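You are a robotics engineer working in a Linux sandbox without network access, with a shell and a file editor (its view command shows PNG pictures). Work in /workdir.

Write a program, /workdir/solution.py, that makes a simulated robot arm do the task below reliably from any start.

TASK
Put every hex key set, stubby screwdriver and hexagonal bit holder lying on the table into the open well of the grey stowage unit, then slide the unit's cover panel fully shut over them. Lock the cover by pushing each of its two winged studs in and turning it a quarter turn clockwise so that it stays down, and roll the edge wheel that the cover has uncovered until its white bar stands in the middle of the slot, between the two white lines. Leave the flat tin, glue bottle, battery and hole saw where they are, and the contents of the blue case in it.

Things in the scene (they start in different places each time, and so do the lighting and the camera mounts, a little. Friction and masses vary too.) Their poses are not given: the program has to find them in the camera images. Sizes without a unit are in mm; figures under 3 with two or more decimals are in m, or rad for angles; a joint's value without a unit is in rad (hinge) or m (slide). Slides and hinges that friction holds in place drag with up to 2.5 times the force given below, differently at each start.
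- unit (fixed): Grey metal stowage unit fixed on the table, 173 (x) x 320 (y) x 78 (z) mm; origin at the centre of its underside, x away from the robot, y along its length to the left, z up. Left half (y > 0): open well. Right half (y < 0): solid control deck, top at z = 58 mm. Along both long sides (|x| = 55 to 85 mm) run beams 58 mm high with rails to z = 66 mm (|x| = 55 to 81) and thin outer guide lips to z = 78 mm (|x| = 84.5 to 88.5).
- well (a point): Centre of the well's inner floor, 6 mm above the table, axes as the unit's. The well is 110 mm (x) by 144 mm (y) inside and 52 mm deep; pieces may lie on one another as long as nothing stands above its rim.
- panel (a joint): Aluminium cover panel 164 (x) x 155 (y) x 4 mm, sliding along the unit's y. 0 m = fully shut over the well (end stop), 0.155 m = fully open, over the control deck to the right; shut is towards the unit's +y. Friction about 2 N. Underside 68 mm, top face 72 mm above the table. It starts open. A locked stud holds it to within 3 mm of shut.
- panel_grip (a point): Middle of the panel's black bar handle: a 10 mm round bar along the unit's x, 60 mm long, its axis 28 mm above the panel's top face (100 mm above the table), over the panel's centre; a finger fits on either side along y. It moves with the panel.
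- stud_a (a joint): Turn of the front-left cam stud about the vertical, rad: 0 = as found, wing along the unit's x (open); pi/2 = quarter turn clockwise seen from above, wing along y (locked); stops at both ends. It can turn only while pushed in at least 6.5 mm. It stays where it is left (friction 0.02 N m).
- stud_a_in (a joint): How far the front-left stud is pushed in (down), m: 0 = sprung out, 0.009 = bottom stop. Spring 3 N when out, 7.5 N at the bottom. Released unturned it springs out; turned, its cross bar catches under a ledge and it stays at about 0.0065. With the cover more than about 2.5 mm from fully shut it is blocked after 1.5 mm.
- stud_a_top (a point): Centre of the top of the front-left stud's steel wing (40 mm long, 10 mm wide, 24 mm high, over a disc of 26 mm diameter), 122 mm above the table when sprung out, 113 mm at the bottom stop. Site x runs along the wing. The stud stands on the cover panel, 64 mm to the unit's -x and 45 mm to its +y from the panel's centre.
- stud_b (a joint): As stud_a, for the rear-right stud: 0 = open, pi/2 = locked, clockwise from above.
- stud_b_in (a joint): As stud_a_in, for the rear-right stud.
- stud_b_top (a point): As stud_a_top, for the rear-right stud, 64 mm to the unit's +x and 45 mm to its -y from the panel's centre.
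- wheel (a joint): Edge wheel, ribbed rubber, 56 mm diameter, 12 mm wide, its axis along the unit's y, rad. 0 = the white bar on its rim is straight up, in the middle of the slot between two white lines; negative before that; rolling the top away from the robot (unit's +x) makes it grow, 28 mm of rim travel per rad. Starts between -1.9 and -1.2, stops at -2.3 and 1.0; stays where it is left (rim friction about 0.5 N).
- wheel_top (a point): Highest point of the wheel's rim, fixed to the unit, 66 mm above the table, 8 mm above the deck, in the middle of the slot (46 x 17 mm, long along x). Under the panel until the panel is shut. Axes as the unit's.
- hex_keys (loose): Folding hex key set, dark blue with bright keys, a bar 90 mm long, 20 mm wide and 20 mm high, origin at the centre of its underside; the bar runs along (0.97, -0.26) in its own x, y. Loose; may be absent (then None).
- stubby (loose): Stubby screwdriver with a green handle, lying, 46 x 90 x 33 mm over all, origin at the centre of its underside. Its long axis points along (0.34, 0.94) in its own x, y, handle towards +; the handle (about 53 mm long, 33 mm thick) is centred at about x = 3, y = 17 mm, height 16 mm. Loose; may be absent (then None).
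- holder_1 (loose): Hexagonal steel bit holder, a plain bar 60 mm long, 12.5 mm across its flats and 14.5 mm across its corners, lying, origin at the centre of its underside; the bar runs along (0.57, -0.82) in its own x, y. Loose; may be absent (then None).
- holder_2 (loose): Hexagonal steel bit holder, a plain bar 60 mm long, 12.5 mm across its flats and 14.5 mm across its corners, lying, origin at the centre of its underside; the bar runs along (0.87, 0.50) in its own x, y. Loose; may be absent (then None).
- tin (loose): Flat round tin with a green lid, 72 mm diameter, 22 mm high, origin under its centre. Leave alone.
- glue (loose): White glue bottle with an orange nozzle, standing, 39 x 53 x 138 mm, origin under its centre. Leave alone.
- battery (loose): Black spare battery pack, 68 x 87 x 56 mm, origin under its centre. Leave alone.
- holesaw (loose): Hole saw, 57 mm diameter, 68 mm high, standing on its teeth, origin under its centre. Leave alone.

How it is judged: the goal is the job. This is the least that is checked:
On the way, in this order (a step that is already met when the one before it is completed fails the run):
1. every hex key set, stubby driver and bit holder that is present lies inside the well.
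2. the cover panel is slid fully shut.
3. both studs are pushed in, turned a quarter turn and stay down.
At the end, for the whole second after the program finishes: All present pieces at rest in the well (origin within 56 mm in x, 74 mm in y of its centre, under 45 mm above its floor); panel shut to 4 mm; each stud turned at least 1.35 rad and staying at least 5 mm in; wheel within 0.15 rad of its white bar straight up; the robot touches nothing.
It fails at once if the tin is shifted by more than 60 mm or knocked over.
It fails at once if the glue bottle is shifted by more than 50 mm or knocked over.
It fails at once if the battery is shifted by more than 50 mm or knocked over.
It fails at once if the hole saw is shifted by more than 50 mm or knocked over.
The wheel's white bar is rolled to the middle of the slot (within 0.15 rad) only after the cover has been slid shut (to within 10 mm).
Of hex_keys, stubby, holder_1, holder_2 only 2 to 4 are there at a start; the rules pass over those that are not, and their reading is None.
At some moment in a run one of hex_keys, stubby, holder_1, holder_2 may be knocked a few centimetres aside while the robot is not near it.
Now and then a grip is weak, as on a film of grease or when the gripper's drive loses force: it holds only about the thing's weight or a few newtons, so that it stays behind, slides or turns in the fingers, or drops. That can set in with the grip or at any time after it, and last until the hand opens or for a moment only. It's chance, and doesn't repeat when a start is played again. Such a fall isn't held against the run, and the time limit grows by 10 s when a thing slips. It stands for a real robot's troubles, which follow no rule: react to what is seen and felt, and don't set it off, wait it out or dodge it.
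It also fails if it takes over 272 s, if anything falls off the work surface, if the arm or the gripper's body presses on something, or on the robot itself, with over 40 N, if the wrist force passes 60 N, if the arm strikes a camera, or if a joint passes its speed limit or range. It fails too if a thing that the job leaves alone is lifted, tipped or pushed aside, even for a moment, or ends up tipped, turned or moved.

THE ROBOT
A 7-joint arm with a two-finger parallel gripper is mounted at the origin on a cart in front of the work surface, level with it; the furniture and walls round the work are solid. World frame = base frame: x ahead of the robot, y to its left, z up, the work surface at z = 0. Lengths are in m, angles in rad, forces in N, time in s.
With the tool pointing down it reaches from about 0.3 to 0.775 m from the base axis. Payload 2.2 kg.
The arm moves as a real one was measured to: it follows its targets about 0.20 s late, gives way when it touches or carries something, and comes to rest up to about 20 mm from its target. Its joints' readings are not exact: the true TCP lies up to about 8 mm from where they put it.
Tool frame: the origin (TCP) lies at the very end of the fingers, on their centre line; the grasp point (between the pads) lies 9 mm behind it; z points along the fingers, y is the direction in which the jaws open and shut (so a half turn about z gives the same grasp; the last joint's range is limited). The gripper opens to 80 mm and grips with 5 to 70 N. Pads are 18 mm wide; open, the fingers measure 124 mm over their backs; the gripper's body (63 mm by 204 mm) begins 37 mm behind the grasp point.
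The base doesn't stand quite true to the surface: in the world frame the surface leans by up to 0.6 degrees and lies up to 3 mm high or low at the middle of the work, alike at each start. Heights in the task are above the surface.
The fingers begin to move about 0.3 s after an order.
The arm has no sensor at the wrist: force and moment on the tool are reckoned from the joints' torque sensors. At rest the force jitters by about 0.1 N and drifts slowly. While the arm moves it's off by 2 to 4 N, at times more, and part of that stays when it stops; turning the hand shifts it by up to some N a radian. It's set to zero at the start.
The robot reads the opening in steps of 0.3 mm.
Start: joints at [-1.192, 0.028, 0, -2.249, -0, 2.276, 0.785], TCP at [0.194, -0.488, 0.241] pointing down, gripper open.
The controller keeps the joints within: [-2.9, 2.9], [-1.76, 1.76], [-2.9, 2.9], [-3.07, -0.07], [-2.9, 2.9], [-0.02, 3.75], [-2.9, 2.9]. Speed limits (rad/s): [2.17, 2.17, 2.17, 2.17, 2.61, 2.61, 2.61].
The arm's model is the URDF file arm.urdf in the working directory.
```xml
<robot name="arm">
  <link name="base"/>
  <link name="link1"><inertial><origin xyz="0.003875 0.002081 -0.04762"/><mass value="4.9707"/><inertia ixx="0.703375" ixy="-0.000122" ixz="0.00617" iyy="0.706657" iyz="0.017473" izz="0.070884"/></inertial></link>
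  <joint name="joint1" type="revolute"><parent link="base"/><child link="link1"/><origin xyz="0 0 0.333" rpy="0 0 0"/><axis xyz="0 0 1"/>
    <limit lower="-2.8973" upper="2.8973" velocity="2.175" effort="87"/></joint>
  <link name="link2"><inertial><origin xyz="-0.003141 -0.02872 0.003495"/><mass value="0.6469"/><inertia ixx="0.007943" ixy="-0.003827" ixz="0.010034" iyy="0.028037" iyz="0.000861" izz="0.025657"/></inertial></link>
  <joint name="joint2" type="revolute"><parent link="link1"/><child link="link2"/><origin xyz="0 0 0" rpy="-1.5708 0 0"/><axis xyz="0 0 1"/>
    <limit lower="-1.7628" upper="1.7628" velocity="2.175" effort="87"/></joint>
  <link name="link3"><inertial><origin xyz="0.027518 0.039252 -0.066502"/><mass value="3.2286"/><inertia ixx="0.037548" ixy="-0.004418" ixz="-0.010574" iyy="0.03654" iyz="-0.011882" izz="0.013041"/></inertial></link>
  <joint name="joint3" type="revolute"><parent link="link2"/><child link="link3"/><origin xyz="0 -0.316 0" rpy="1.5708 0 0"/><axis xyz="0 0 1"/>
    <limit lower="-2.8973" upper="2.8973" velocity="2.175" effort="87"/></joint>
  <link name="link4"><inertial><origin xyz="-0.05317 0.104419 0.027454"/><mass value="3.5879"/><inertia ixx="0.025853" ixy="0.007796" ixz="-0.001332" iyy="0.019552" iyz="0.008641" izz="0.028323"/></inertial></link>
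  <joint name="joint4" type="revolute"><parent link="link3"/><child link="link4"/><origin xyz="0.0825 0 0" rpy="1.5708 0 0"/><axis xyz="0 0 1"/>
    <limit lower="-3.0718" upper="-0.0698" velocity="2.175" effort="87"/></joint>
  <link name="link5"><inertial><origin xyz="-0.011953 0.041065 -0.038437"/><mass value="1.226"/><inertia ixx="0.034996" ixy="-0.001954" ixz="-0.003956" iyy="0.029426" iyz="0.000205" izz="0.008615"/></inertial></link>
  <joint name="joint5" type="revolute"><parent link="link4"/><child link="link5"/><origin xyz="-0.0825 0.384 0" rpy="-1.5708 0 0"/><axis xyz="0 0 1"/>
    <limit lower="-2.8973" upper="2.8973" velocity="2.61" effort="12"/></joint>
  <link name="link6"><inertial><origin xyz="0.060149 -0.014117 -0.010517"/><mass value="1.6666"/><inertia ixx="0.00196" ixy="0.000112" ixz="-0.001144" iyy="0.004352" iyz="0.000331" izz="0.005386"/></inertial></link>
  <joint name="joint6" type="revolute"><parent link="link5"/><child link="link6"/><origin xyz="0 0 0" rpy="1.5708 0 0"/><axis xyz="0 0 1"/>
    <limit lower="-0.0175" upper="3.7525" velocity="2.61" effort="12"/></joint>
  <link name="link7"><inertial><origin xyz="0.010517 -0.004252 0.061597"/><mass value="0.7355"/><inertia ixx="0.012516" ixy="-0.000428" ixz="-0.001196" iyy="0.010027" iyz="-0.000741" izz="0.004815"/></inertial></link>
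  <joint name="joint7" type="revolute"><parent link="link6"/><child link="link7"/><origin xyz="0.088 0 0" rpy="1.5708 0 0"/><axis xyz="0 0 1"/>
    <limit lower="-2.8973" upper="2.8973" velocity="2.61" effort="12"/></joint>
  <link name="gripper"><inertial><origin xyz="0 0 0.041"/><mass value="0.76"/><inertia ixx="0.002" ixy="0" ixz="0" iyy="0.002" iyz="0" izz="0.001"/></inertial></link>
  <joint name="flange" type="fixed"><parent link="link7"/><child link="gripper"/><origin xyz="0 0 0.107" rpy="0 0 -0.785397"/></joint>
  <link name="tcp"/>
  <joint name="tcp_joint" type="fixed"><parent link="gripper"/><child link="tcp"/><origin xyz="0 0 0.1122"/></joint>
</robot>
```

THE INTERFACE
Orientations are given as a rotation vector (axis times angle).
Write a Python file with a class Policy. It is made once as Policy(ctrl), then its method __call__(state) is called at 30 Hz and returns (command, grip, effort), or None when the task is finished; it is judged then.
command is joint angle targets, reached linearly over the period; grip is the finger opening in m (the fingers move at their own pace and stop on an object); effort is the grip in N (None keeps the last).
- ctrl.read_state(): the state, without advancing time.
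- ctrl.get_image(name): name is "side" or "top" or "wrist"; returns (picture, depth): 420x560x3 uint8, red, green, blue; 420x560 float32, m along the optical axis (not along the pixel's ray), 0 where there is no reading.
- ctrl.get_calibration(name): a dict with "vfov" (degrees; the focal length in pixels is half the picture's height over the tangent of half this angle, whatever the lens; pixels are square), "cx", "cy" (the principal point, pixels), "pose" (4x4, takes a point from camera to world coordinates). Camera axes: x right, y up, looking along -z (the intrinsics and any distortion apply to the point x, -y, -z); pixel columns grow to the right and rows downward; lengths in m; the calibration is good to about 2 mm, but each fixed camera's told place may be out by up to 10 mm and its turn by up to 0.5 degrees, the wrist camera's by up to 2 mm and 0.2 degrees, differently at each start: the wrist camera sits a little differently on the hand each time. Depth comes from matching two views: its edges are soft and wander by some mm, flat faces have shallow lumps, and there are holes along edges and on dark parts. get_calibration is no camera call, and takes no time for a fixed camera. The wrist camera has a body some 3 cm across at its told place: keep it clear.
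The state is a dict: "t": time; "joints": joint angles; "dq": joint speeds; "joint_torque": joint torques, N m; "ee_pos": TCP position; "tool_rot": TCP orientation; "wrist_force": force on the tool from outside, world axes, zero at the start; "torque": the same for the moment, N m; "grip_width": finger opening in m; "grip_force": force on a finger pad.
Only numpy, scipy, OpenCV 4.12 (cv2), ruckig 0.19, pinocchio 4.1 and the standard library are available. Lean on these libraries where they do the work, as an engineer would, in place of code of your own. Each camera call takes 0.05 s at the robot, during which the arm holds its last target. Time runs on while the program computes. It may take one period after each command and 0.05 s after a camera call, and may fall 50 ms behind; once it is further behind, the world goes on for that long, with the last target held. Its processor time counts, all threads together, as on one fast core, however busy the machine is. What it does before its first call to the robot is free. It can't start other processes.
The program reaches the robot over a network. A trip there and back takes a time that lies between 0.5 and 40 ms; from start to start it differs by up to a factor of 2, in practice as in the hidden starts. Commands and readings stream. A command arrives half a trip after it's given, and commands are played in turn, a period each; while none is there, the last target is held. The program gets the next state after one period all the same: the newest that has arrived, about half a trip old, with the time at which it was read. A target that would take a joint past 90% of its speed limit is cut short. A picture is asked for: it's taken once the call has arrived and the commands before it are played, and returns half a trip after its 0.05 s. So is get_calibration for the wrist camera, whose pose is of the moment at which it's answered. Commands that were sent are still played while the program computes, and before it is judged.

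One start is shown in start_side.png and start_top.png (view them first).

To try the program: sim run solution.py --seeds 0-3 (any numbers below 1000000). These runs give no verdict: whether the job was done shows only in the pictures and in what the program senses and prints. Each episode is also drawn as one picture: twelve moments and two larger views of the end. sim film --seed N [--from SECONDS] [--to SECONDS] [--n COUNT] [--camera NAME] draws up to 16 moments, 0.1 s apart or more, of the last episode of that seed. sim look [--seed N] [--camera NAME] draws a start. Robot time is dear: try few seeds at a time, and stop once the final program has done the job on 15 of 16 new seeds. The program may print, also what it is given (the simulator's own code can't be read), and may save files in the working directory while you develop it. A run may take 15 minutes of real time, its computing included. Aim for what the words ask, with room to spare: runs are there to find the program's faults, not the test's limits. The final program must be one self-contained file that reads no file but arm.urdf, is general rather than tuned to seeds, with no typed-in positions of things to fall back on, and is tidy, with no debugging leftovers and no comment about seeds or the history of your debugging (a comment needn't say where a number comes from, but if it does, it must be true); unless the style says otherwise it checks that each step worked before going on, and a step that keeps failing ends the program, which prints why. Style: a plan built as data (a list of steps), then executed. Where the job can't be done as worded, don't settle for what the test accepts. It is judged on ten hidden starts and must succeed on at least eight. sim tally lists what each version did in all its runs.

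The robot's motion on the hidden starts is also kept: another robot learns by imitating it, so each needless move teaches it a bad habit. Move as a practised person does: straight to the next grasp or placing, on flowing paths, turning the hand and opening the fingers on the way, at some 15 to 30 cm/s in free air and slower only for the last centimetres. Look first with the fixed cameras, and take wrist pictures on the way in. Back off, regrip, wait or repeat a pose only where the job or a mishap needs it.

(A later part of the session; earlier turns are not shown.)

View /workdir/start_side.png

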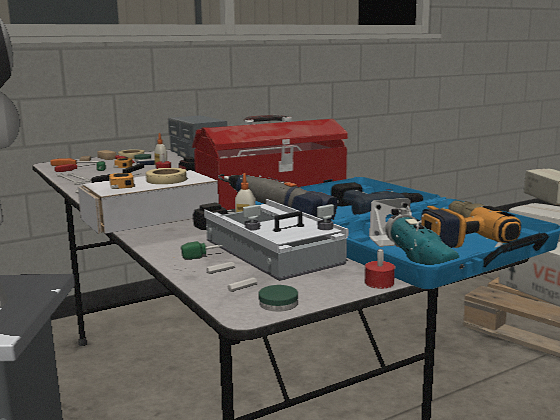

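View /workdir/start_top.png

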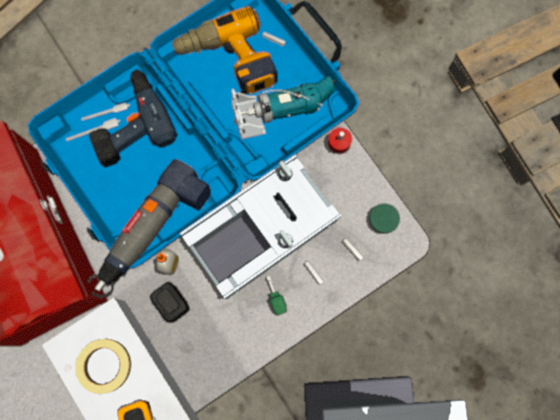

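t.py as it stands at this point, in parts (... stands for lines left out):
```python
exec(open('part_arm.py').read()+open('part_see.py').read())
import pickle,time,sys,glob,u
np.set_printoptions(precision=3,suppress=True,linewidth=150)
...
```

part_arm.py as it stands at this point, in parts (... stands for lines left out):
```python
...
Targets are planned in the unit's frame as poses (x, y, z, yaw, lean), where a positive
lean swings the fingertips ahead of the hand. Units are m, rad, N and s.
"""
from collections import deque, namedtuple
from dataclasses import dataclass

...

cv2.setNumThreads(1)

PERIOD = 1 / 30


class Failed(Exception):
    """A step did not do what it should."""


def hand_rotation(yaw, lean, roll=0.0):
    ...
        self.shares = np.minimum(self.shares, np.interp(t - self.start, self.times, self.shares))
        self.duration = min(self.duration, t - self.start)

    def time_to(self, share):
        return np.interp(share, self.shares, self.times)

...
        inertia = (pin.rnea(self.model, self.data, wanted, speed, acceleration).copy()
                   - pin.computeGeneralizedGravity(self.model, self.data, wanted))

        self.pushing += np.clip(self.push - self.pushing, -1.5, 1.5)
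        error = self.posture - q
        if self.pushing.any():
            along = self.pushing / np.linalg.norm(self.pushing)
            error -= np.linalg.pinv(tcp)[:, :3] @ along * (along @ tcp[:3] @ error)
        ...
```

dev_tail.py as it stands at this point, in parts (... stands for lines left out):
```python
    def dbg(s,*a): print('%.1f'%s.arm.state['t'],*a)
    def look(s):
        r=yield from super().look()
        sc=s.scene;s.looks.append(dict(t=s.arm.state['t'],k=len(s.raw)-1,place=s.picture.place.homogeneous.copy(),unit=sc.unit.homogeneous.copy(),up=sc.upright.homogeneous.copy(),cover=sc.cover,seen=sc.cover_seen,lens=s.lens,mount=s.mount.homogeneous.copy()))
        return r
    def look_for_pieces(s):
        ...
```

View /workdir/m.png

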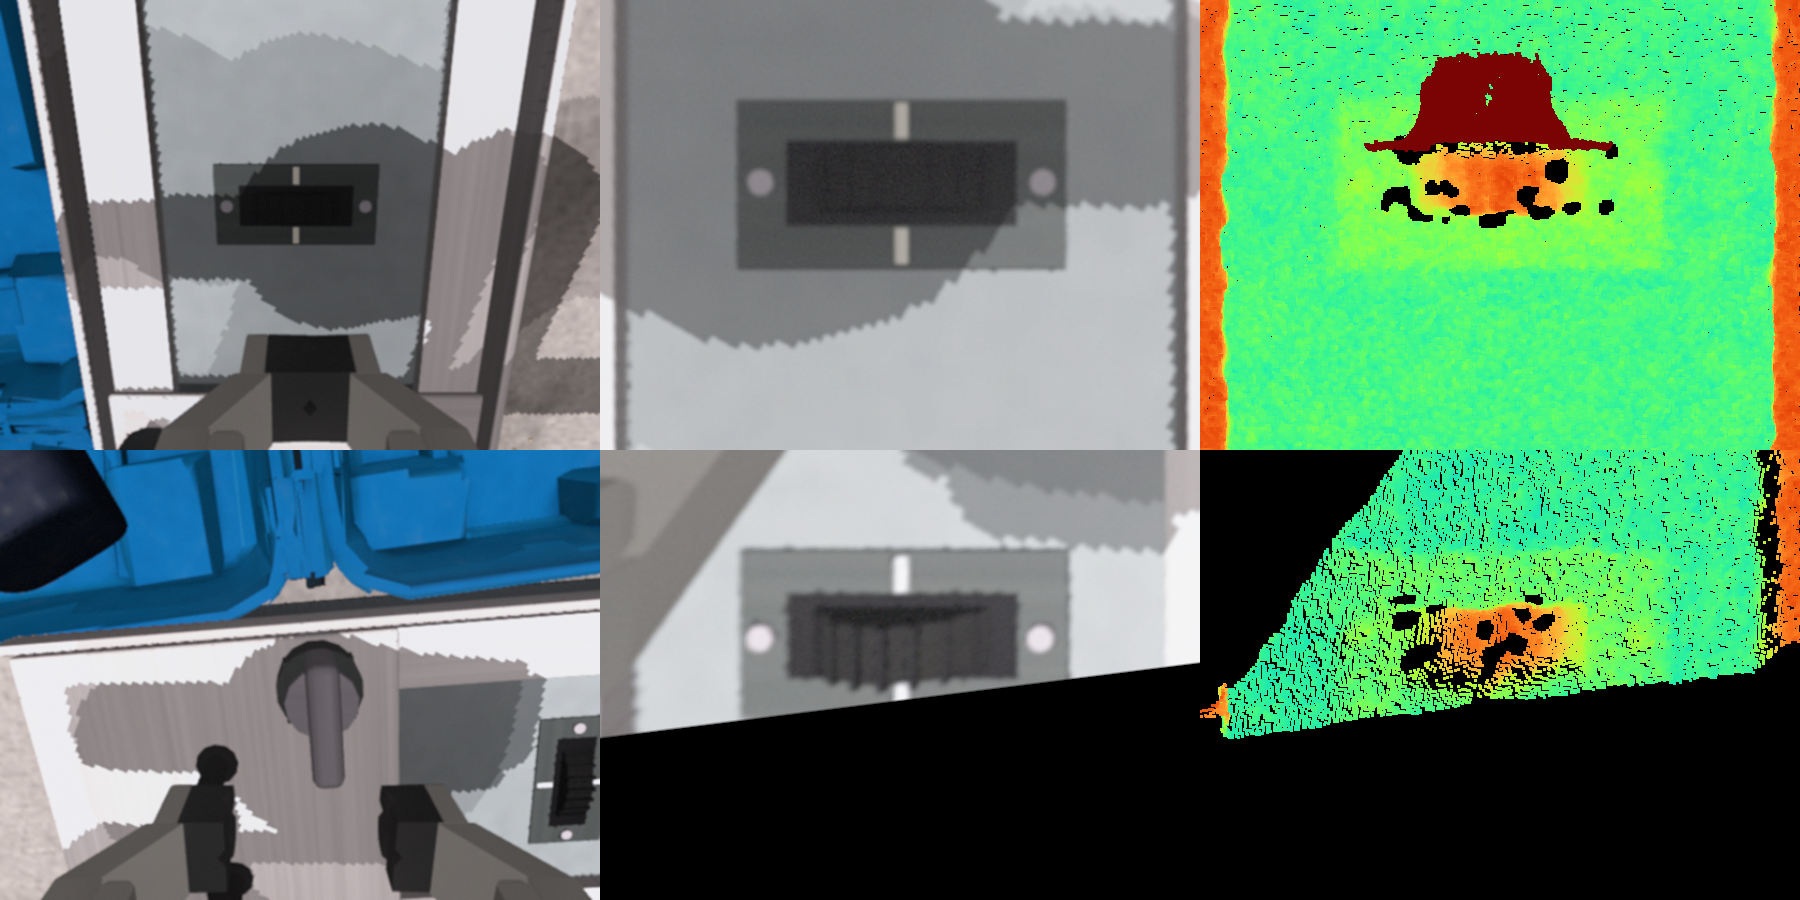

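```bash
cd /workdir; python3 - <<'E'
def rep(s,a,b):
    assert a in s,a
    return s.replace(a,b)
def between(s,a,b,new):
    i=s.index(a);j=s.index(b,i) if b else len(s);return s[:i]+new+s[j:]
s=open('part_arm.py').read()
s=between(s,"    def cut(","    def time_to",'''    def brake(self, t, seconds):
        """From time t on, let the stroke's clock slow to a halt."""
        self.duration = max(t + seconds - self.start, 0.0)
        times = np.linspace(0, self.duration, int(self.duration * 100) + 2)
        late = np.maximum(times + self.start - t, 0)
        self.times, self.shares = times, np.interp(times - late ** 2 / (2 * seconds), self.times, self.shares)

''')
s=between(s,"    def stop(","    def solve",'''    def stop(self, seconds=0.3):
        """Drop what is left of the path and brake."""
        self.strokes = [s for s in self.strokes if s.start < self.soonest]
        for stroke in self.strokes:
            stroke.brake(self.soonest, seconds)

''')
s=rep(s,"self.pushing += np.clip(self.push - self.pushing, -1.5, 1.5)","ramp = 0.55 if self.push.any() else 2.0\n        self.pushing += np.clip(self.push - self.pushing, -ramp, ramp)")
s=rep(s,"if self.pushing.any():","if np.linalg.norm(self.pushing) > 0.1:")
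s=rep(s,"from collections import deque, namedtuple","from collections import deque, namedtuple")
s=rep(s,"PERIOD = 1 / 30\n","PERIOD, EXPOSURE = 1 / 30, 0.05\n")
s=rep(s,'''    """A step did not do what it should."""
''','''    """A step did not do what it should; it may be tried again."""


class Hopeless(Exception):
    """The job cannot be finished."""
''')
open('part_arm.py','w').write(s)

s=open('part_see.py').read()
s=rep(s,"(0.007, 0.151), 0.006","(0.008, 0.152), 0.006")
s=rep(s,"-0.071, 0.084","-0.075, 0.08")
s=rep(s,"(-85, 85, -160, 7, -200, 58), (-85, 85, 151, 160","(-85, 85, -160, 8, -200, 58), (-85, 85, 152, 160")
s=rep(s,"STUD_TOP, STUD_LATCH = 0.122, 0.0065\n","STUD_TOP, STUD_LATCH, HANDLE_HEIGHT = 0.122, 0.0065, 0.1\nWHEEL_RADIUS, WHEEL_TOP = 0.028, 0.066\n")
s=rep(s,"3 * trust, trust / 8] * 0.5","3 * trust, 0.002] * 0.5")
s=rep(s,"self.tilt, self.doubt, self.cover_seen = np.eye(3), 0.02, COVER_OPEN","self.tilt, self.doubt = np.eye(3), 0.02")
s=rep(s,"self.unit, self.cover_seen = fit_unit(sample, self.unit, self.cover, self.locked, scales, self.doubt)","""self.unit, cover = fit_unit(sample, self.unit, self.cover, self.locked, scales, self.doubt)
        self.cover = np.clip(cover, COVER_OPEN, COVER_SHUT)""")
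s=rep(s,'raise Failed("the top camera','raise Hopeless("the top camera')
s=rep(s,"        self.viewed = np.zeros(GRID_SHAPE, bool)\n","");s=rep(s,"        self.viewed |= seen\n","")
s=rep(s,"        heights = np.maximum.reduce([unit_heights(self.cover, self.locked), self.others, self.filling])\n","""        \"\"\"Heights of everything the hand must keep off, widened by a margin.\"\"\"
        filling = self.filling * ~without.footprint(0.006) if without else self.filling
        heights = np.maximum.reduce([unit_heights(self.cover, self.locked), self.others, filling])
""")
s=between(s,"        relief[IN_WELL & (heights","    def _merge",'''        relief[IN_WELL & (heights < RIM - 0.016)] = 0
        bare = seen & (relief < 0.004)
        return self._merge(find_pieces(relief, heights, green), seen, bare)

''')
s=rep(s,'''    def _merge(self, found, seen, bare):
''','''    def _merge(self, found, seen, bare):
        """Match fresh sightings to the known pieces, which may have been knocked aside."""
''')
s=between(s,"def find_pieces(",None,'''def find_pieces(relief, heights, green):
    """Pieces in a map of heights over the ground, tallest first so that touching ones come apart."""
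    pieces, relief = [], relief.copy()

    def add(piece, patch):
        pieces.append(piece)
        relief[piece.footprint(0.003) | grow(patch, 0.004)] = 0

    def stubby_yaw(handle, middle, yaw):
        offsets = GRID[(relief > 0.008) & ~grow(handle, 0.004)] - middle
        along, away = offsets @ heading(yaw), np.linalg.norm(offsets, axis=1)
        near = (away < 0.07) & (np.abs(along) > 0.9 * away)
        blade = max((offsets[near & (along * s > 0)] for s in (1, -1)), key=len)
        return np.arctan2(*np.median(blade, axis=0)[::-1]) if len(blade) > 8 else yaw

    # Fallen pieces that lie on the unit, lean on it or stand above the well's rim.
    for patch in blobs(relief > 0.006, 1e-4):
        top = np.nanpercentile(heights[patch], 95)
        if top < 0.042:
            continue
        middle, yaw, length, width = measure_bar(GRID[patch])
        in_well = IN_WELL[patch].mean() > 0.5
        if top > (RIM + 0.003 if in_well else 0) and (in_well or length > 0.04) and length < 0.11 and 0.008 < width < 0.05:
            kind = "hex key set" if length > 0.072 or width > 0.018 else "bit holder"
            if (patch & green).sum() > 0.3 * patch.sum():
                kind, (middle, yaw, _, _) = "stubby driver", measure_bar(GRID[patch & green])
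                yaw = stubby_yaw(patch & green, middle, yaw)
            level = np.nanpercentile(heights[patch & bar_cells(middle, yaw, 0.016, 0.05)], 70)
            add(Piece(kind, middle, yaw, max(0.0, level - SHAPES[kind].height), whole=True), patch)
        relief[patch] = 0

    for patch in blobs(green & (relief > 0.012), 3e-4):
        middle, yaw, length, width = measure_bar(GRID[patch])
        if width < 0.048 and np.percentile(relief[patch], 90) > 0.025:
            yaw = stubby_yaw(patch, middle, yaw)
            add(Piece("stubby driver", middle + 0.002 * heading(yaw), yaw, whole=length > 0.042 and width > 0.02), patch)

    for kind, level, least_width in (("hex key set", 0.0155, 0.012), ("bit holder", 0.006, 0.009)):
        for patch in blobs((relief > level) & ~green, 2e-4):
            middle, yaw, length, width = measure_bar(GRID[patch])
            if 0.022 < length < 0.11 and least_width < width < 0.036:
                add(Piece(kind, middle, yaw, whole=length > SHAPES[kind].length - 0.012), patch)
    return pieces


def read_stud(points, place):
    """Middle of a stud's wing, its clockwise turn, and how far it is pushed in."""
    near = points[(np.linalg.norm(points[:, :2] - place, axis=1) < 0.027) & (np.abs(points[:, 2] - STUD_TOP + 0.002) < 0.012)]
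    if len(near) < 30:
        raise Failed("the stud is not to be seen")
    top = np.percentile(near[:, 2], 85)
    middle, yaw, length, _ = measure_bar(near[near[:, 2] > top - 0.003, :2])
    return middle if length > 0.034 else place, half_turn(-yaw - np.pi / 4) + np.pi / 4, STUD_TOP - top


def find_wheel(points):
    """Where the wheel stands out of the deck."""
    x, y, z = points.T
    raised = (np.abs(x) < 0.048) & (y > -0.152) & (y < -0.005) & (z > RIM + 0.0035) & (z < WHEEL_TOP + 0.004)
    patches = blobs(grow(~np.isnan(rasterise(points[raised])), 0.002), 2.5e-4)
    if not patches:
        raise Failed("the wheel is not to be seen")
    return np.percentile(GRID[max(patches, key=np.sum)], [2, 98], axis=0).mean(0)


def read_wheel(brightness, place):
    """The wheel's place by its slot and white lines, and the white bar's angle (None if hidden).

    brightness gives the picture's brightness at a 2-D array of points in the unit's frame.
    """
    def surface(x, y, z):
        return np.log(brightness(np.dstack(np.broadcast_arrays(x, y[:, None], z))) + 4)

    def stripe(strip):
        """Position and contrast of the best thin bright stripe across a strip."""
        standing = strip - ndimage.grey_opening(strip, size=(1, 29))
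        profile = ndimage.uniform_filter1d(np.median(standing, axis=0), 9)
        index = np.arange(len(profile))
        top = (profile > 0.5 * profile.max()) & (np.abs(index - profile.argmax()) < 15)
        return np.average(index[top], weights=profile[top]), profile.max()

    fine = 0.00025 * np.arange(-80, 81)
    slot = np.median(surface(place[0] + np.array([-0.0215, -0.0205, 0.0205, 0.0215]), place[1] + fine, RIM + 0.001), axis=1)
    y = place[1] + fine[40:-40][ndimage.uniform_filter1d(slot, 68)[40:-40].argmin()]
    index, contrast = stripe(surface(place[0] + fine, y - np.linspace(0.0105, 0.015, 7), RIM + 0.001))
    if contrast < 0.3:
        raise Failed("the white lines are not to be seen")
    x = place[0] + np.interp(index, np.arange(len(fine)), fine)

    angles = np.linspace(-0.8, 0.8, 161)
    index, contrast = stripe(surface(x + WHEEL_RADIUS * np.sin(angles), y + np.linspace(-0.004, 0.002, 7),
                                     WHEEL_TOP - WHEEL_RADIUS * (1 - np.cos(angles))))
    print("wheel", x, y, index, contrast)
    return np.array([x, y]), np.interp(index, np.arange(len(angles)), angles) if contrast > 0.8 else None
''')
open('part_see.py','w').write(s)

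s=open('part_task.py').read()
s=rep(s,"    obstacles[piece.footprint(0.004) & IN_WELL & (obstacles < RIM + 0.04) & (scene.filling > 0)] = 0\n","")
s=rep(s,"+ 0.0007)","+ 0.0015)")
s=between(s,"    beneath = lowest","# ---------------------------------------------------------------------------- the job",'''    taken = scene.filling.copy()
    for kind in {piece.kind for piece in scene.pieces if not piece.faint} - {load.piece.kind}:
        taken[bar_cells([0, BERTHS[kind]], 0, 0.1, SHAPES[kind].width)] += 2 * SHAPES[kind].height
    under = load.points()[:, :2] * [1, -1] + poses[:, None, :2]
    beneath = taken[cells(under)]
    cost = (poses[:, 2] + beneath.max(1) + beneath.mean(1) + 2 * np.abs(shift)
            + 0.15 * np.abs(y - BERTHS[load.piece.kind]))
    return poses[cost.argmin()], opening


''')
s=rep(s,"FAST, NEAR = 0.28, 0.15  # top speeds in free air and on the way in to a contact\n","""FAST, NEAR, CREEP = 0.27, 0.16, 0.025  # top speeds in free air, close to things, and into a contact
BERTHS = {"stubby driver": 0.106, "hex key set": 0.076, "bit holder": 0.056}  # favoured y in the well
""")
s=between(s,'Step = namedtuple','    # ---- looking','''# lead_in sets off towards a step's start, if it has work to do, while the step before is still being checked.
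Step = namedtuple("Step", "name lead_in action arguments tries")


class Policy:
    def __init__(self, ctrl):
        self.ctrl, self.arm = ctrl, Arm()
        self.load, self.wheel, self.ahead = None, None, 0.0
        self.job = self.run()

    def __call__(self, state):
        self.arm.update(state)
        try:
            next(self.job)
        except StopIteration:
            return None
        except Hopeless as reason:
            print("Stopped:", reason)
            return None
        ahead, self.ahead = self.ahead, 0.0
        return self.arm.command(ahead), self.arm.opening, self.arm.effort

    def make_plan(self):
        """A step for each piece, the nearest first, then the cover, the studs and the wheel."""
        here = self.here()[:2]
        pieces = sorted((p for p in self.scene.pieces if not p.faint), key=lambda p: np.linalg.norm(p.place - here))
        return ([Step(f"stow the {piece.kind}", self.head_for_piece, self.stow, (piece,), 6) for piece in pieces]
                + [Step("stow whatever is left", self.head_for_rest, self.stow_rest, (), 6),
                   Step("shut the cover", self.head_for_handle, self.shut_cover, (), 4)]
                + [Step(f"lock stud {name}", self.head_for_stud, self.lock_stud, (name,), 4) for name in STUDS]
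                + [Step("centre the wheel", self.head_for_wheel, self.centre_wheel, (), 3)])

    def run(self):
        self.first_look()
        self.plan = deque(self.make_plan())
        while self.plan:
            step = self.plan.popleft()
            for attempt in range(1, step.tries + 1):
                try:
                    yield from step.action(*step.arguments)
                    break
                except Failed as reason:
                    print(f"Try {attempt} to {step.name}: {reason}")
            else:
                yield from self.follow()
                raise Hopeless(f"could not {step.name} in {step.tries} tries")
        yield from self.follow()
        print("Done.")

    def lead_on(self):
        """Set off for the next step that has work to do."""
        if not any(step.lead_in(*step.arguments) for step in self.plan):
            self.rise_to(0.14)

''')
s=between(s,"    def travel(",None,'''    def travel(self, pose, speed=FAST, without=None):
        """Queue strokes up, across and down to a pose, overlapped as far as the obstacles allow."""
        arm, scene = self.arm, self.scene
        start, goal = arm.goal, scene.to_world(np.asarray(pose, float))
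        across = Stroke((goal - start) * [1, 1, 0, 1, 1, 1], FAST)
        distance = np.linalg.norm(across.change[:2])
        shares = np.linspace(0, 1, 4 + int(across.duration * 14))
        passing = across.time_to(shares)

        if distance < 0.012 and np.abs(across.change[3:]).max() < 0.35:
            needed = np.full(len(shares), -np.inf)
        else:
            points = hand_points(max(arm.opening, arm.state["grip_width"]), self.camera)
            points = np.r_[points, self.load.points()] if self.load else points
            margin = 0.012 if distance > 0.06 else 0.004
            poses = scene.from_world(start + np.outer(shares, across.change))
            needed = lowest_heights(poses, points, scene.obstacles(margin, without)) + margin + scene.upright.translation[2]
        cruise = max(needed.max(), start[2], goal[2])
        up = np.eye(6)[2]
        if cruise > start[2] + 1e-4:
            arm.move(start + (cruise - start[2]) * up, FAST, 0.45)

        starts = arm.soonest + np.arange(0, 5, PERIOD)
        clear = (arm.pose_at(starts[:, None] + passing)[..., 2] >= needed - 0.002).all(1)
        across.start = starts[(clear | (starts >= arm.end)).argmax()]

        # The last centimetres down are straight.
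        needed = np.where((1 - shares) * distance > 0.005, np.maximum(needed, min(cruise, goal[2] + 0.035)), needed)
        down = Stroke((goal[2] - cruise) * up, speed)
        fallen = (cruise - needed) / max(cruise - goal[2], 1e-6)
        down.start = max(arm.soonest, arm.end - 0.42, across.end - min(0.65, down.duration),
                         (across.start + passing - down.time_to(fallen))[fallen < 1].max(initial=0))
        arm.strokes += [across, down]

    def land(self, pose, without=None):
        """Travel to a pose at which the fingertips may touch, creeping over the last millimetres."""
        self.travel(np.add(pose, [0, 0, 0.005, 0, 0]), NEAR, without)
        self.shift([0, 0, -0.005], CREEP, 0.2)

    def rise_to(self, height):
        self.shift([0, 0, max(0.0, height - self.aim()[2])], FAST, 0.3)

    def follow(self, until=None, early=0.0, limit=np.inf):
        """Run the path up to a time, by default its end; stop if it presses down harder than limit."""
        until = (self.arm.end if until is None else until) - early
        rest = self.force()[2]
        while self.arm.clock < until:
            if self.load and self.arm.state["grip_width"] < 0.5 * self.load.width:
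                raise Failed("it slipped out of the fingers")
            if self.force()[2] - rest > limit:
                self.arm.stop(0.1)
                self.shift([0, 0, self.here()[2] - self.aim()[2]], NEAR, 1.0)
                return
            yield

    def path_ahead(self):
        times = np.arange(self.arm.clock, max(self.arm.end, self.arm.clock) + PERIOD, PERIOD)
        return times, self.scene.from_world(self.arm.pose_at(times))

    def time_near(self, distance, height=np.inf):
        """When the path comes within a distance of its end, and under a height, for good."""
        times, poses = self.path_ahead()
        away = (np.linalg.norm(poses[:, :2] - poses[-1, :2], axis=1) > distance) | (poses[:, 2] > height)
        return times[away][-1] if away.any() else times[0]

    def time_leaving(self, height):
        """When the path reaches a height or starts to leave sideways."""
        times, poses = self.path_ahead()
        gone = (poses[:, 2] > height) | (np.linalg.norm(poses[:, :2] - poses[0, :2], axis=1) > 0.006)
        return times[gone][0] if gone.any() else times[-1]

    def close(self, effort):
        """Close the fingers as the path ends and give the width at which they stop."""
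        arm = self.arm
        yield from self.follow(early=0.45, limit=12)
        arm.opening, arm.effort = 0.0, effort
        ordered, widths = arm.clock, deque([np.inf], 2)
        while arm.clock < ordered + 1.8:
            yield
            widths.append(arm.state["grip_width"])
            if np.ptp(widths) < 0.0005 and (arm.state["grip_force"] > 0.8 * effort or arm.clock > ordered + 1.3):
                break
        return arm.state["grip_width"]

    def release(self, opening):
        """Open the fingers and wait until they have let go."""
        arm = self.arm
        arm.opening = opening
        until, free = arm.clock + 1.2, min(arm.state["grip_width"] + 0.001, opening - 0.002)
        while arm.clock < until and arm.state["grip_width"] < free:
            yield

    def back_off(self, opening, height, reason):
        yield from self.release(opening)
        self.rise_to(height)
        raise Failed(reason)

    # ---- pieces

    def head_for_piece(self, piece, height=0.055):
        if piece not in self.scene.pieces:
            return False
        grasp = plan_grasp(self.scene, piece, self.camera)
        self.opening_when_clear = grasp.opening
        self.travel(np.r_[grasp.pose[:2], max(piece.base + height, grasp.pose[2] + 0.04), grasp.pose[3:]], without=piece)
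        return True

    def leftover(self):
        """A piece that only the wrist camera found, or that the top camera only hinted at."""
        return max(self.scene.pieces, key=lambda piece: piece.whole, default=None)

    def head_for_rest(self):
        return self.head_for_piece(self.leftover())

    def stow_rest(self):
        if self.scene.pieces:
            self.plan.appendleft(Step("stow whatever is left", self.head_for_rest, self.stow_rest, (), 6))
            yield from self.stow(self.leftover())

    def stow(self, piece):
        grasp = yield from self.approach(piece)
        if grasp is None:
            return
        yield from self.pick(grasp)
        filling = self.scene.filling.copy()
        try:
            yield from self.put_in_well()
        except Failed as reason:
            print(f"The {piece.kind}: {reason}")
        else:
            self.lead_on()
            yield from self.follow(self.time_leaving(0.1), early=0.05)
            yield from self.look_for_pieces()
            if self.has_arrived(filling):
                return
        yield from self.find_again(piece, filling)

    def approach(self, piece):
        """Come down towards a piece, looking on the way. Gives its grasp, or None if it is not real."""
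        if piece not in self.scene.pieces:
            return None
        if self.scene.doubt > 0.01:
            self.head_for_piece(piece, 0.17)
            yield from self.follow(self.time_near(0.05))
            yield from self.look_for_pieces()
        if not self.head_for_piece(piece):
            return None
        yield from self.follow(self.time_near(0.03, piece.base + 0.14))
        for height in (0.13, 0.22, 0.13, None):
            if piece in (yield from self.look_for_pieces()):
                return plan_grasp(self.scene, piece, self.camera)
            if piece not in self.scene.pieces:
                return None
            if height:
                self.dbg('look again', piece)
                self.arm.stop()
                self.head_for_piece(piece, height)
                yield from self.follow(early=0.25)
        if piece.whole:
            raise Failed("it is no longer to be seen")
        self.scene.pieces.remove(piece)
        return None

    def pick(self, grasp):
        piece = grasp.load.piece
        self.dbg('grasp', piece, grasp.pose, grasp.opening)
        if grasp.pose[2] > piece.base + 0.75 * piece.shape.height:
            self.rise_to(piece.base + 0.14)
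            raise Failed("there is no room to grip it")
        self.arm.opening = grasp.opening
        self.land(grasp.pose, without=piece)
        width = yield from self.close(40)
        self.dbg('closed', width, self.here() - grasp.pose[:3], self.force())
        if not 0.6 * piece.shape.width < width < piece.shape.width + 0.012:
            yield from self.back_off(grasp.opening, piece.base + 0.14, f"the fingers closed to {width * 1000:.0f} mm")
        self.scene.pieces.remove(piece)
        self.scene.filling[piece.footprint(0.006)] = 0
        self.load = grasp.load
        self.load.width = width

    def put_in_well(self):
        pose, _ = plan_release(self.scene, self.load, self.camera)
        over_rim = lowest_heights(pose[None], self.load.points(), np.full(GRID_SHAPE, RIM + 0.012))[0]
        self.travel(np.r_[pose[:2], over_rim, pose[3:]])
        yield from self.follow(self.time_near(0.06))
        yield from self.look_for_pieces()
        pose, opening = plan_release(self.scene, self.load, self.camera)
        self.dbg('release', pose)
        self.travel(pose, NEAR)
        yield from self.follow(early=0.42, limit=8)
        self.load = None
        yield from self.release(opening)
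        self.dbg('released', self.here() - pose[:3], self.force())

    def has_arrived(self, before):
        """Whether something new lies in the well."""
        new = self.scene.filling > np.maximum(grow(before, 0.002), WELL_FLOOR) + 0.006
        self.dbg('new area', new.sum() * 4)
        return bool(blobs(new, 1.2e-4))

    def find_again(self, piece, filling):
        """Look for a piece that fell: it is either in the well after all, or to be picked up again."""
        self.arm.stop()
        self.load, self.opening_when_clear = None, 0.07
        known, fell = list(self.scene.pieces), self.here()[:2]
        for x, y, z in [(*fell, 0.15 if self.here()[2] < 0.09 else 0.2), (-0.05, 0.12, 0.3), (-0.08, -0.1, 0.3)]:
            self.travel([x, y, z, 0, 0])
            yield from self.follow(early=0.2)
            yield from self.look_for_pieces()
            new = [p for p in self.scene.pieces if p not in known]
            if new:
                found = min(new, key=lambda p: (p.kind != piece.kind, not p.whole))
                vars(piece).update(vars(found))
                self.scene.pieces[self.scene.pieces.index(found)] = piece
                raise Failed("it does not lie in the well")
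            if self.has_arrived(filling):
                return
        if not IN_WELL[cells(fell)]:
            raise Hopeless(f"the {piece.kind} fell and is nowhere to be seen")
        print(f"The {piece.kind} was let go over the well and is not outside it, so the others hide it.")

    # ---- cover

    def handle_grip(self):
        return np.array([0, self.scene.cover, HANDLE_HEIGHT + GRASP_POINT[2], 0, 0])

    def head_for_handle(self):
        self.opening_when_clear = 0.04
        self.travel(self.handle_grip() + [0, 0, 0.025, 0, 0])
        return True

    def shut_cover(self):
        scene, arm = self.scene, self.arm
        self.head_for_handle()
        yield from self.follow(self.time_near(0.05))
        yield from self.look()
        self.travel(self.handle_grip(), NEAR)
        width = yield from self.close(25)
        self.dbg('handle', width, self.here(), scene.cover)
        if not 0.006 < width < 0.016:
            yield from self.back_off(0.04, 0.14, "the fingers missed the handle")

        rest, start = self.force()[1], self.here()[1]
        self.shift([0, max(0.0, COVER_SHUT - scene.cover - 0.008), 0], 0.18)
        self.shift([0, 0.012, 0], CREEP, 0.25)
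        while arm.clock < arm.end and self.force()[1] > rest - 25:
            arm.push = scene.upright.rotation @ [0, 7.0 if arm.clock > arm.end - 0.45 else 2.5, 0]
            yield
        self.dbg('slid', self.here()[1] - start, self.force()[1] - rest)
        arm.stop(0.1)
        yield from self.let_up(0.04, 1)
        scene.cover = min(COVER_SHUT, scene.cover + self.here()[1] - start)
        if scene.cover < COVER_SHUT - 0.005:
            yield from self.back_off(0.04, 0.14, f"it stopped {(COVER_SHUT - scene.cover) * 1000:.0f} mm short")

    def let_up(self, opening, axis):
        """Stop pushing along one of the unit's axes, stay where the hand is, and let go."""
        self.arm.opening = opening
        yield from self.follow(self.arm.clock + 0.1)
        self.arm.push = np.zeros(3)
        self.shift(np.eye(3)[axis] * (self.here() - self.aim()[:3]), NEAR, 1.0)
        yield from self.release(opening)

    # ---- studs

    def stud_place(self, name):
        return np.add(STUDS[name], [0, self.scene.cover])

    def head_for_stud(self, name):
        self.opening_when_clear = 0.036
        self.travel(np.r_[self.stud_place(name), STUD_TOP + 0.012, 0, 0])
        return True

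    def lock_stud(self, name):
        scene, arm = self.scene, self.arm
        self.head_for_stud(name)
        yield from self.follow(self.time_near(0.02))
        place, turn, depth = read_stud((yield from self.look())[0], self.stud_place(name))
        self.dbg('stud', name, place - self.stud_place(name), turn, depth, 'cover', scene.cover)
        if turn < 0.2:
            turn = depth = 0.0
        self.travel(np.r_[place, STUD_TOP - depth - 0.019, -turn, 0], NEAR)
        width = yield from self.close(45)
        if not 0.007 < width < 0.015:
            yield from self.back_off(0.036, 0.15, "the fingers missed the wing")

        start = self.here()[2] + depth
        self.shift([0, 0, start - 0.01 - self.aim()[2]], 0.02)
        arm.push = np.array([0, 0, -11.0])
        while arm.clock < arm.end + 0.7 and self.here()[2] > start - 0.008:
            yield
        self.dbg('pushed', width, start - self.here()[2], self.force())
        if self.here()[2] > start - 0.005:
            yield from self.let_up(0.036, 2)
            yield from self.shut_cover()
            raise Failed("it was blocked, as the cover was not quite shut")
        self.go(np.r_[self.aim()[:3], -np.pi / 2 - 0.02, 0], FAST, 1.0)
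        yield from self.follow(early=0.25)
        self.dbg('turned', start - self.here()[2], self.force(), arm.state['torque'], arm.state['grip_width'])
        arm.opening = 0.036
        yield from self.follow(early=0.1)
        yield from self.let_up(0.036, 2)

        scene.locked.add(name)
        self.rise_to(0.14)
        self.lead_on()
        yield from self.follow(self.time_leaving(0.13), early=0.05)
        _, turn, depth = read_stud((yield from self.look())[0], self.stud_place(name))
        self.dbg('stud', name, turn, depth)
        if turn < 1.43 or depth < 0.004:
            scene.locked.discard(name)
            arm.stop()
            raise Failed(f"it stands at {turn:.2f} rad, {depth * 1000:.1f} mm in")

    # ---- wheel

    def head_for_wheel(self):
        """Go over the middle of the deck with the fingertips side by side along the wheel's rim."""
        self.opening_when_clear = 0.0
        self.travel([-0.015, COVER_OPEN, WHEEL_TOP + 0.04, -np.pi / 2, 0])
        return True

    def look_at_wheel(self):
        """Find the wheel and give the white bar's angle, or None while it is out of sight."""
        points, _ = yield from self.look()
        unit = self.scene.unit
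        brightness = lambda local: self.picture.sample(local @ unit.rotation.T + unit.translation).mean(-1)
        self.wheel, angle = read_wheel(brightness, find_wheel(points) if self.wheel is None else self.wheel)
        self.dbg('wheel', self.wheel, angle)
        return angle

    def centre_wheel(self):
        self.head_for_wheel()
        yield from self.follow(self.time_near(0.04))
        angle = yield from self.look_at_wheel()
        blind_rolls = iter([1.45, 0.7, 0.7])  # the bar starts out of sight, 1.2 to 1.9 rad short
        for _ in range(7):
            if angle is not None and abs(angle) < 0.06:
                return
            roll = next(blind_rolls, -1.2) if angle is None else -angle
            yield from self.roll_wheel(roll * WHEEL_RADIUS)
            angle = yield from self.look_at_wheel()
        raise Failed("the white bar will not come to the middle")

    def roll_wheel(self, length):
        """Draw the closed fingertips over the top of the wheel by a length along x, and lift them."""
        arm = self.arm
        edge = max(0.0, abs(length) / 2 - 0.012)  # how far the fingertips start short of the top
        height = WHEEL_TOP - WHEEL_RADIUS + np.sqrt(WHEEL_RADIUS ** 2 - edge ** 2)
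        self.land(np.r_[self.wheel - [length / 2, 0], height - 0.0015, -np.pi / 2, 0])
        yield from self.follow(early=0.3)
        arm.push = np.array([0, 0, -4.5])
        yield from self.follow()
        self.dbg('on wheel', self.here(), self.force())
        self.shift([length, 0, 0], 0.06)
        yield from self.follow(early=0.1)
        self.dbg('rolled', self.here(), self.force())
        arm.push = np.zeros(3)
        self.shift([0, 0, 0.04], NEAR)
        yield from self.follow(early=0.2)
''')
s=rep(s,"        ahead, self.ahead = self.ahead, 0.0\n","""        if self.opening_when_clear is not None and self.here()[2] > 0.075:
            self.arm.opening, self.opening_when_clear = self.opening_when_clear, None
        ahead, self.ahead = self.ahead, 0.0
""")
s=rep(s,"        self.load, self.wheel, self.ahead = None, None, 0.0\n","""        self.load, self.wheel, self.ahead = None, None, 0.0
        self.opening_when_clear = None  # for the fingers to take up once they are out of the well
""")
s=rep(s,"max(arm.opening, arm.state[\"grip_width\"])","max(arm.opening, self.opening_when_clear or 0)")
s=rep(s,"        self.arm.opening = grasp.opening\n        self.land","        self.arm.opening, self.opening_when_clear = grasp.opening, None\n        self.land")
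open('part_task.py','w').write(s)
E
sed -i 's/seen=sc.cover_seen/seen=sc.cover/' dev_tail.py; sh go.sh 11; python3 show.py 11
```

View /workdir/m.png

View /workdir/m2.png

```text
seed 11: stopped at 39.98 s: the arm or the gripper's body pressed on something with over 40 N (gripper body/arm wrist3 on unit_c4) (39.98 s, 0.72 s of it while the program computed)
  peaks (forces smoothed over 0.04 s; joint_speed as a share of its limit): {'wrist_N': 52.63, 'joint_speed': 0.9}
  printed:
    3.6 grasp Piece(kind='hex key set', place=array([-0.1309, -0.2357]), yaw=np.float64(-0.06529002856090216), base=0.0, whole=np.True_, faint=False) [-0.13   -0.2357  0.003  -0.0653  0.1   ] 0.052000000000000005
    4.8 closed 0.01962 [0.0007 0.0009 0.    ] [ 3.6559 -0.0949  1.3389]
    6.8 load tip [0.0426 0.     0.0021] planned [ 0.0446 -0.     -0.0026]
    6.8 release [0.0002 0.077  0.031  0.     0.    ]
    7.6 released [ 0.      0.0006 -0.0004] [ 2.8418 -0.7318  0.2561]
    8.8 new area 1684
    9.7 grasp Piece(kind='stubby driver', place=array([-0.1563,  0.1823]), yaw=np.float64(-0.049202728087076174), base=0.0, whole=np.True_, faint=False) [-0.1554  0.1822  0.007  -0.0492  0.1   ] 0.065
    11.9 closed 0.032046 [ 0.0005 -0.0006 -0.0003] [ 2.8498 -0.4304  0.3281]
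    13.4 load tip [ 0.0543  0.     -0.    ] planned [ 0.0607  0.     -0.0035]
    13.4 release [-0.019  0.11   0.031  0.     0.   ]
    14.2 released [ 0.0001 -0.0003  0.0001] [3.9359 0.7441 1.6618]
    15.0 new area 1620
    15.8 grasp Piece(kind='bit holder', place=array([-0.1334, -0.0267]), yaw=np.float64(-0.24268735277518338), base=0.0, whole=np.True_, faint=False) [-0.1288 -0.0278  0.0062 -0.2427  0.55  ] 0.0465
    16.6 closed 0.046106999999999995 [0.0012 0.0074 0.0112] [-14.5046   2.5967  70.7671]
    Try 1 to stow whatever is left: the fingers closed to 46 mm
    16.8 look again Piece(kind='bit holder', place=array([-0.1334, -0.0267]), yaw=np.float64(-0.24268735277518338), base=0.0, whole=np.True_, faint=False)
    17.7 look again Piece(kind='bit holder', place=array([-0.1334, -0.0267]), yaw=np.float64(-0.24268735277518338), base=0.0, whole=np.True_, faint=False)
    18.6 grasp Piece(kind='bit holder', place=array([-0.1329, -0.0225]), yaw=np.float64(-0.2476742906457794), base=0.0, whole=np.True_, faint=False) [-0.1283 -0.0237  0.0062 -0.2477  0.55  ] 0.0465
    21.5 closed 0.000327 [0.0052 0.0066 0.0049] [1.6215 3.4371 5.2999]
    Try 2 to stow whatever is left: the fingers closed to 0 mm
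    22.0 look again Piece(kind='bit holder', place=array([-0.1329, -0.0225]), yaw=np.float64(-0.2476742906457794), base=0.0, whole=np.True_, faint=False)
    22.9 grasp Piece(kind='bit holder', place=array([-0.1311, -0.0375]), yaw=np.float64(-0.42532272551254735), base=0.0, whole=np.True_, faint=False) [-0.1357 -0.0347  0.0062 -0.2753  0.55  ] 0.0465
    25.2 closed 0.000327 [0.0076 0.0038 0.0112] [-1.2863  2.7857  9.3335]
    Try 3 to stow whatever is left: the fingers closed to 0 mm
    25.8 look again Piece(kind='bit holder', place=array([-0.1311, -0.0375]), yaw=np.float64(-0.42532272551254735), base=0.0, whole=np.True_, faint=False)
    26.8 grasp Piece(kind='bit holder', place=array([-0.123 , -0.0491]), yaw=np.float64(-0.025538634285993567), base=0.0, whole=np.True_, faint=False) [-0.1283 -0.049   0.0062 -0.0255  0.55  ] 0.0465
    29.1 closed 0.000327 [0.0029 0.0446 0.0031] [-2.4068  9.0722  7.4914]
    Try 4 to stow whatever is left: the fingers closed to 0 mm
    29.6 look again Piece(kind='bit holder', place=array([-0.123 , -0.0491]), yaw=np.float64(-0.025538634285993567), base=0.0, whole=np.True_, faint=False)
    30.6 grasp Piece(kind='bit holder', place=array([-0.1207, -0.049 ]), yaw=np.float64(-0.03772733569068798), base=0.0, whole=np.True_, faint=False) [-0.126  -0.0488  0.0062 -0.0377  0.55  ] 0.0465
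    33.0 closed 0.000327 [-0.0506  0.0745  0.0214] [ 1.8357 -0.2253  0.7707]
    Try 5 to stow whatever is left: the fingers closed to 0 mm
    33.6 look again Piece(kind='bit holder', place=array([-0.1207, -0.049 ]), yaw=np.float64(-0.03772733569068798), base=0.0, whole=np.True_, faint=False)
    34.4 look again Piece(kind='bit holder', place=array([-0.1207, -0.049 ]), yaw=np.float64(-0.03772733569068798), base=0.0, whole=np.True_, faint=False)
    35.3 look again Piece(kind='bit holder', place=array([-0.1207, -0.049 ]), yaw=np.float64(-0.03772733569068798), base=0.0, whole=np.True_, faint=False)
    36.2 grasp Piece(kind='bit holder', place=array([-0.1201, -0.0562]), yaw=np.float64(0.07727313933118207), base=0.0, whole=np.True_, faint=False) [-0.1254 -0.0566  0.0062  0.0773  0.55  ] 0.0465
    37.9 closed 0.012752999999999999 [0.0006 0.0006 0.0026] [1.451  1.6662 6.536 ]
    39.5 load tip [0.0301 0.     0.0284] planned [ 0.0301 -0.      0.0184]
    39.6 release [-0.0045  0.053   0.0327  0.      0.    ]
seed 11 drawn, picture: /workdir/pics/film_23_11.png
1 run
Traceback (most recent call last):
  File "/workdir/show.py", line 3, in <module>
    d=pickle.load(open(f'd/r{sys.argv[1]}.pkl','rb'));log=d['log']
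                  ~~~~^^^^^^^^^^^^^^^^^^^^^^^^^^^^^^
FileNotFoundError: [Errno 2] No such file or directory: 'd/r11.pkl'
```

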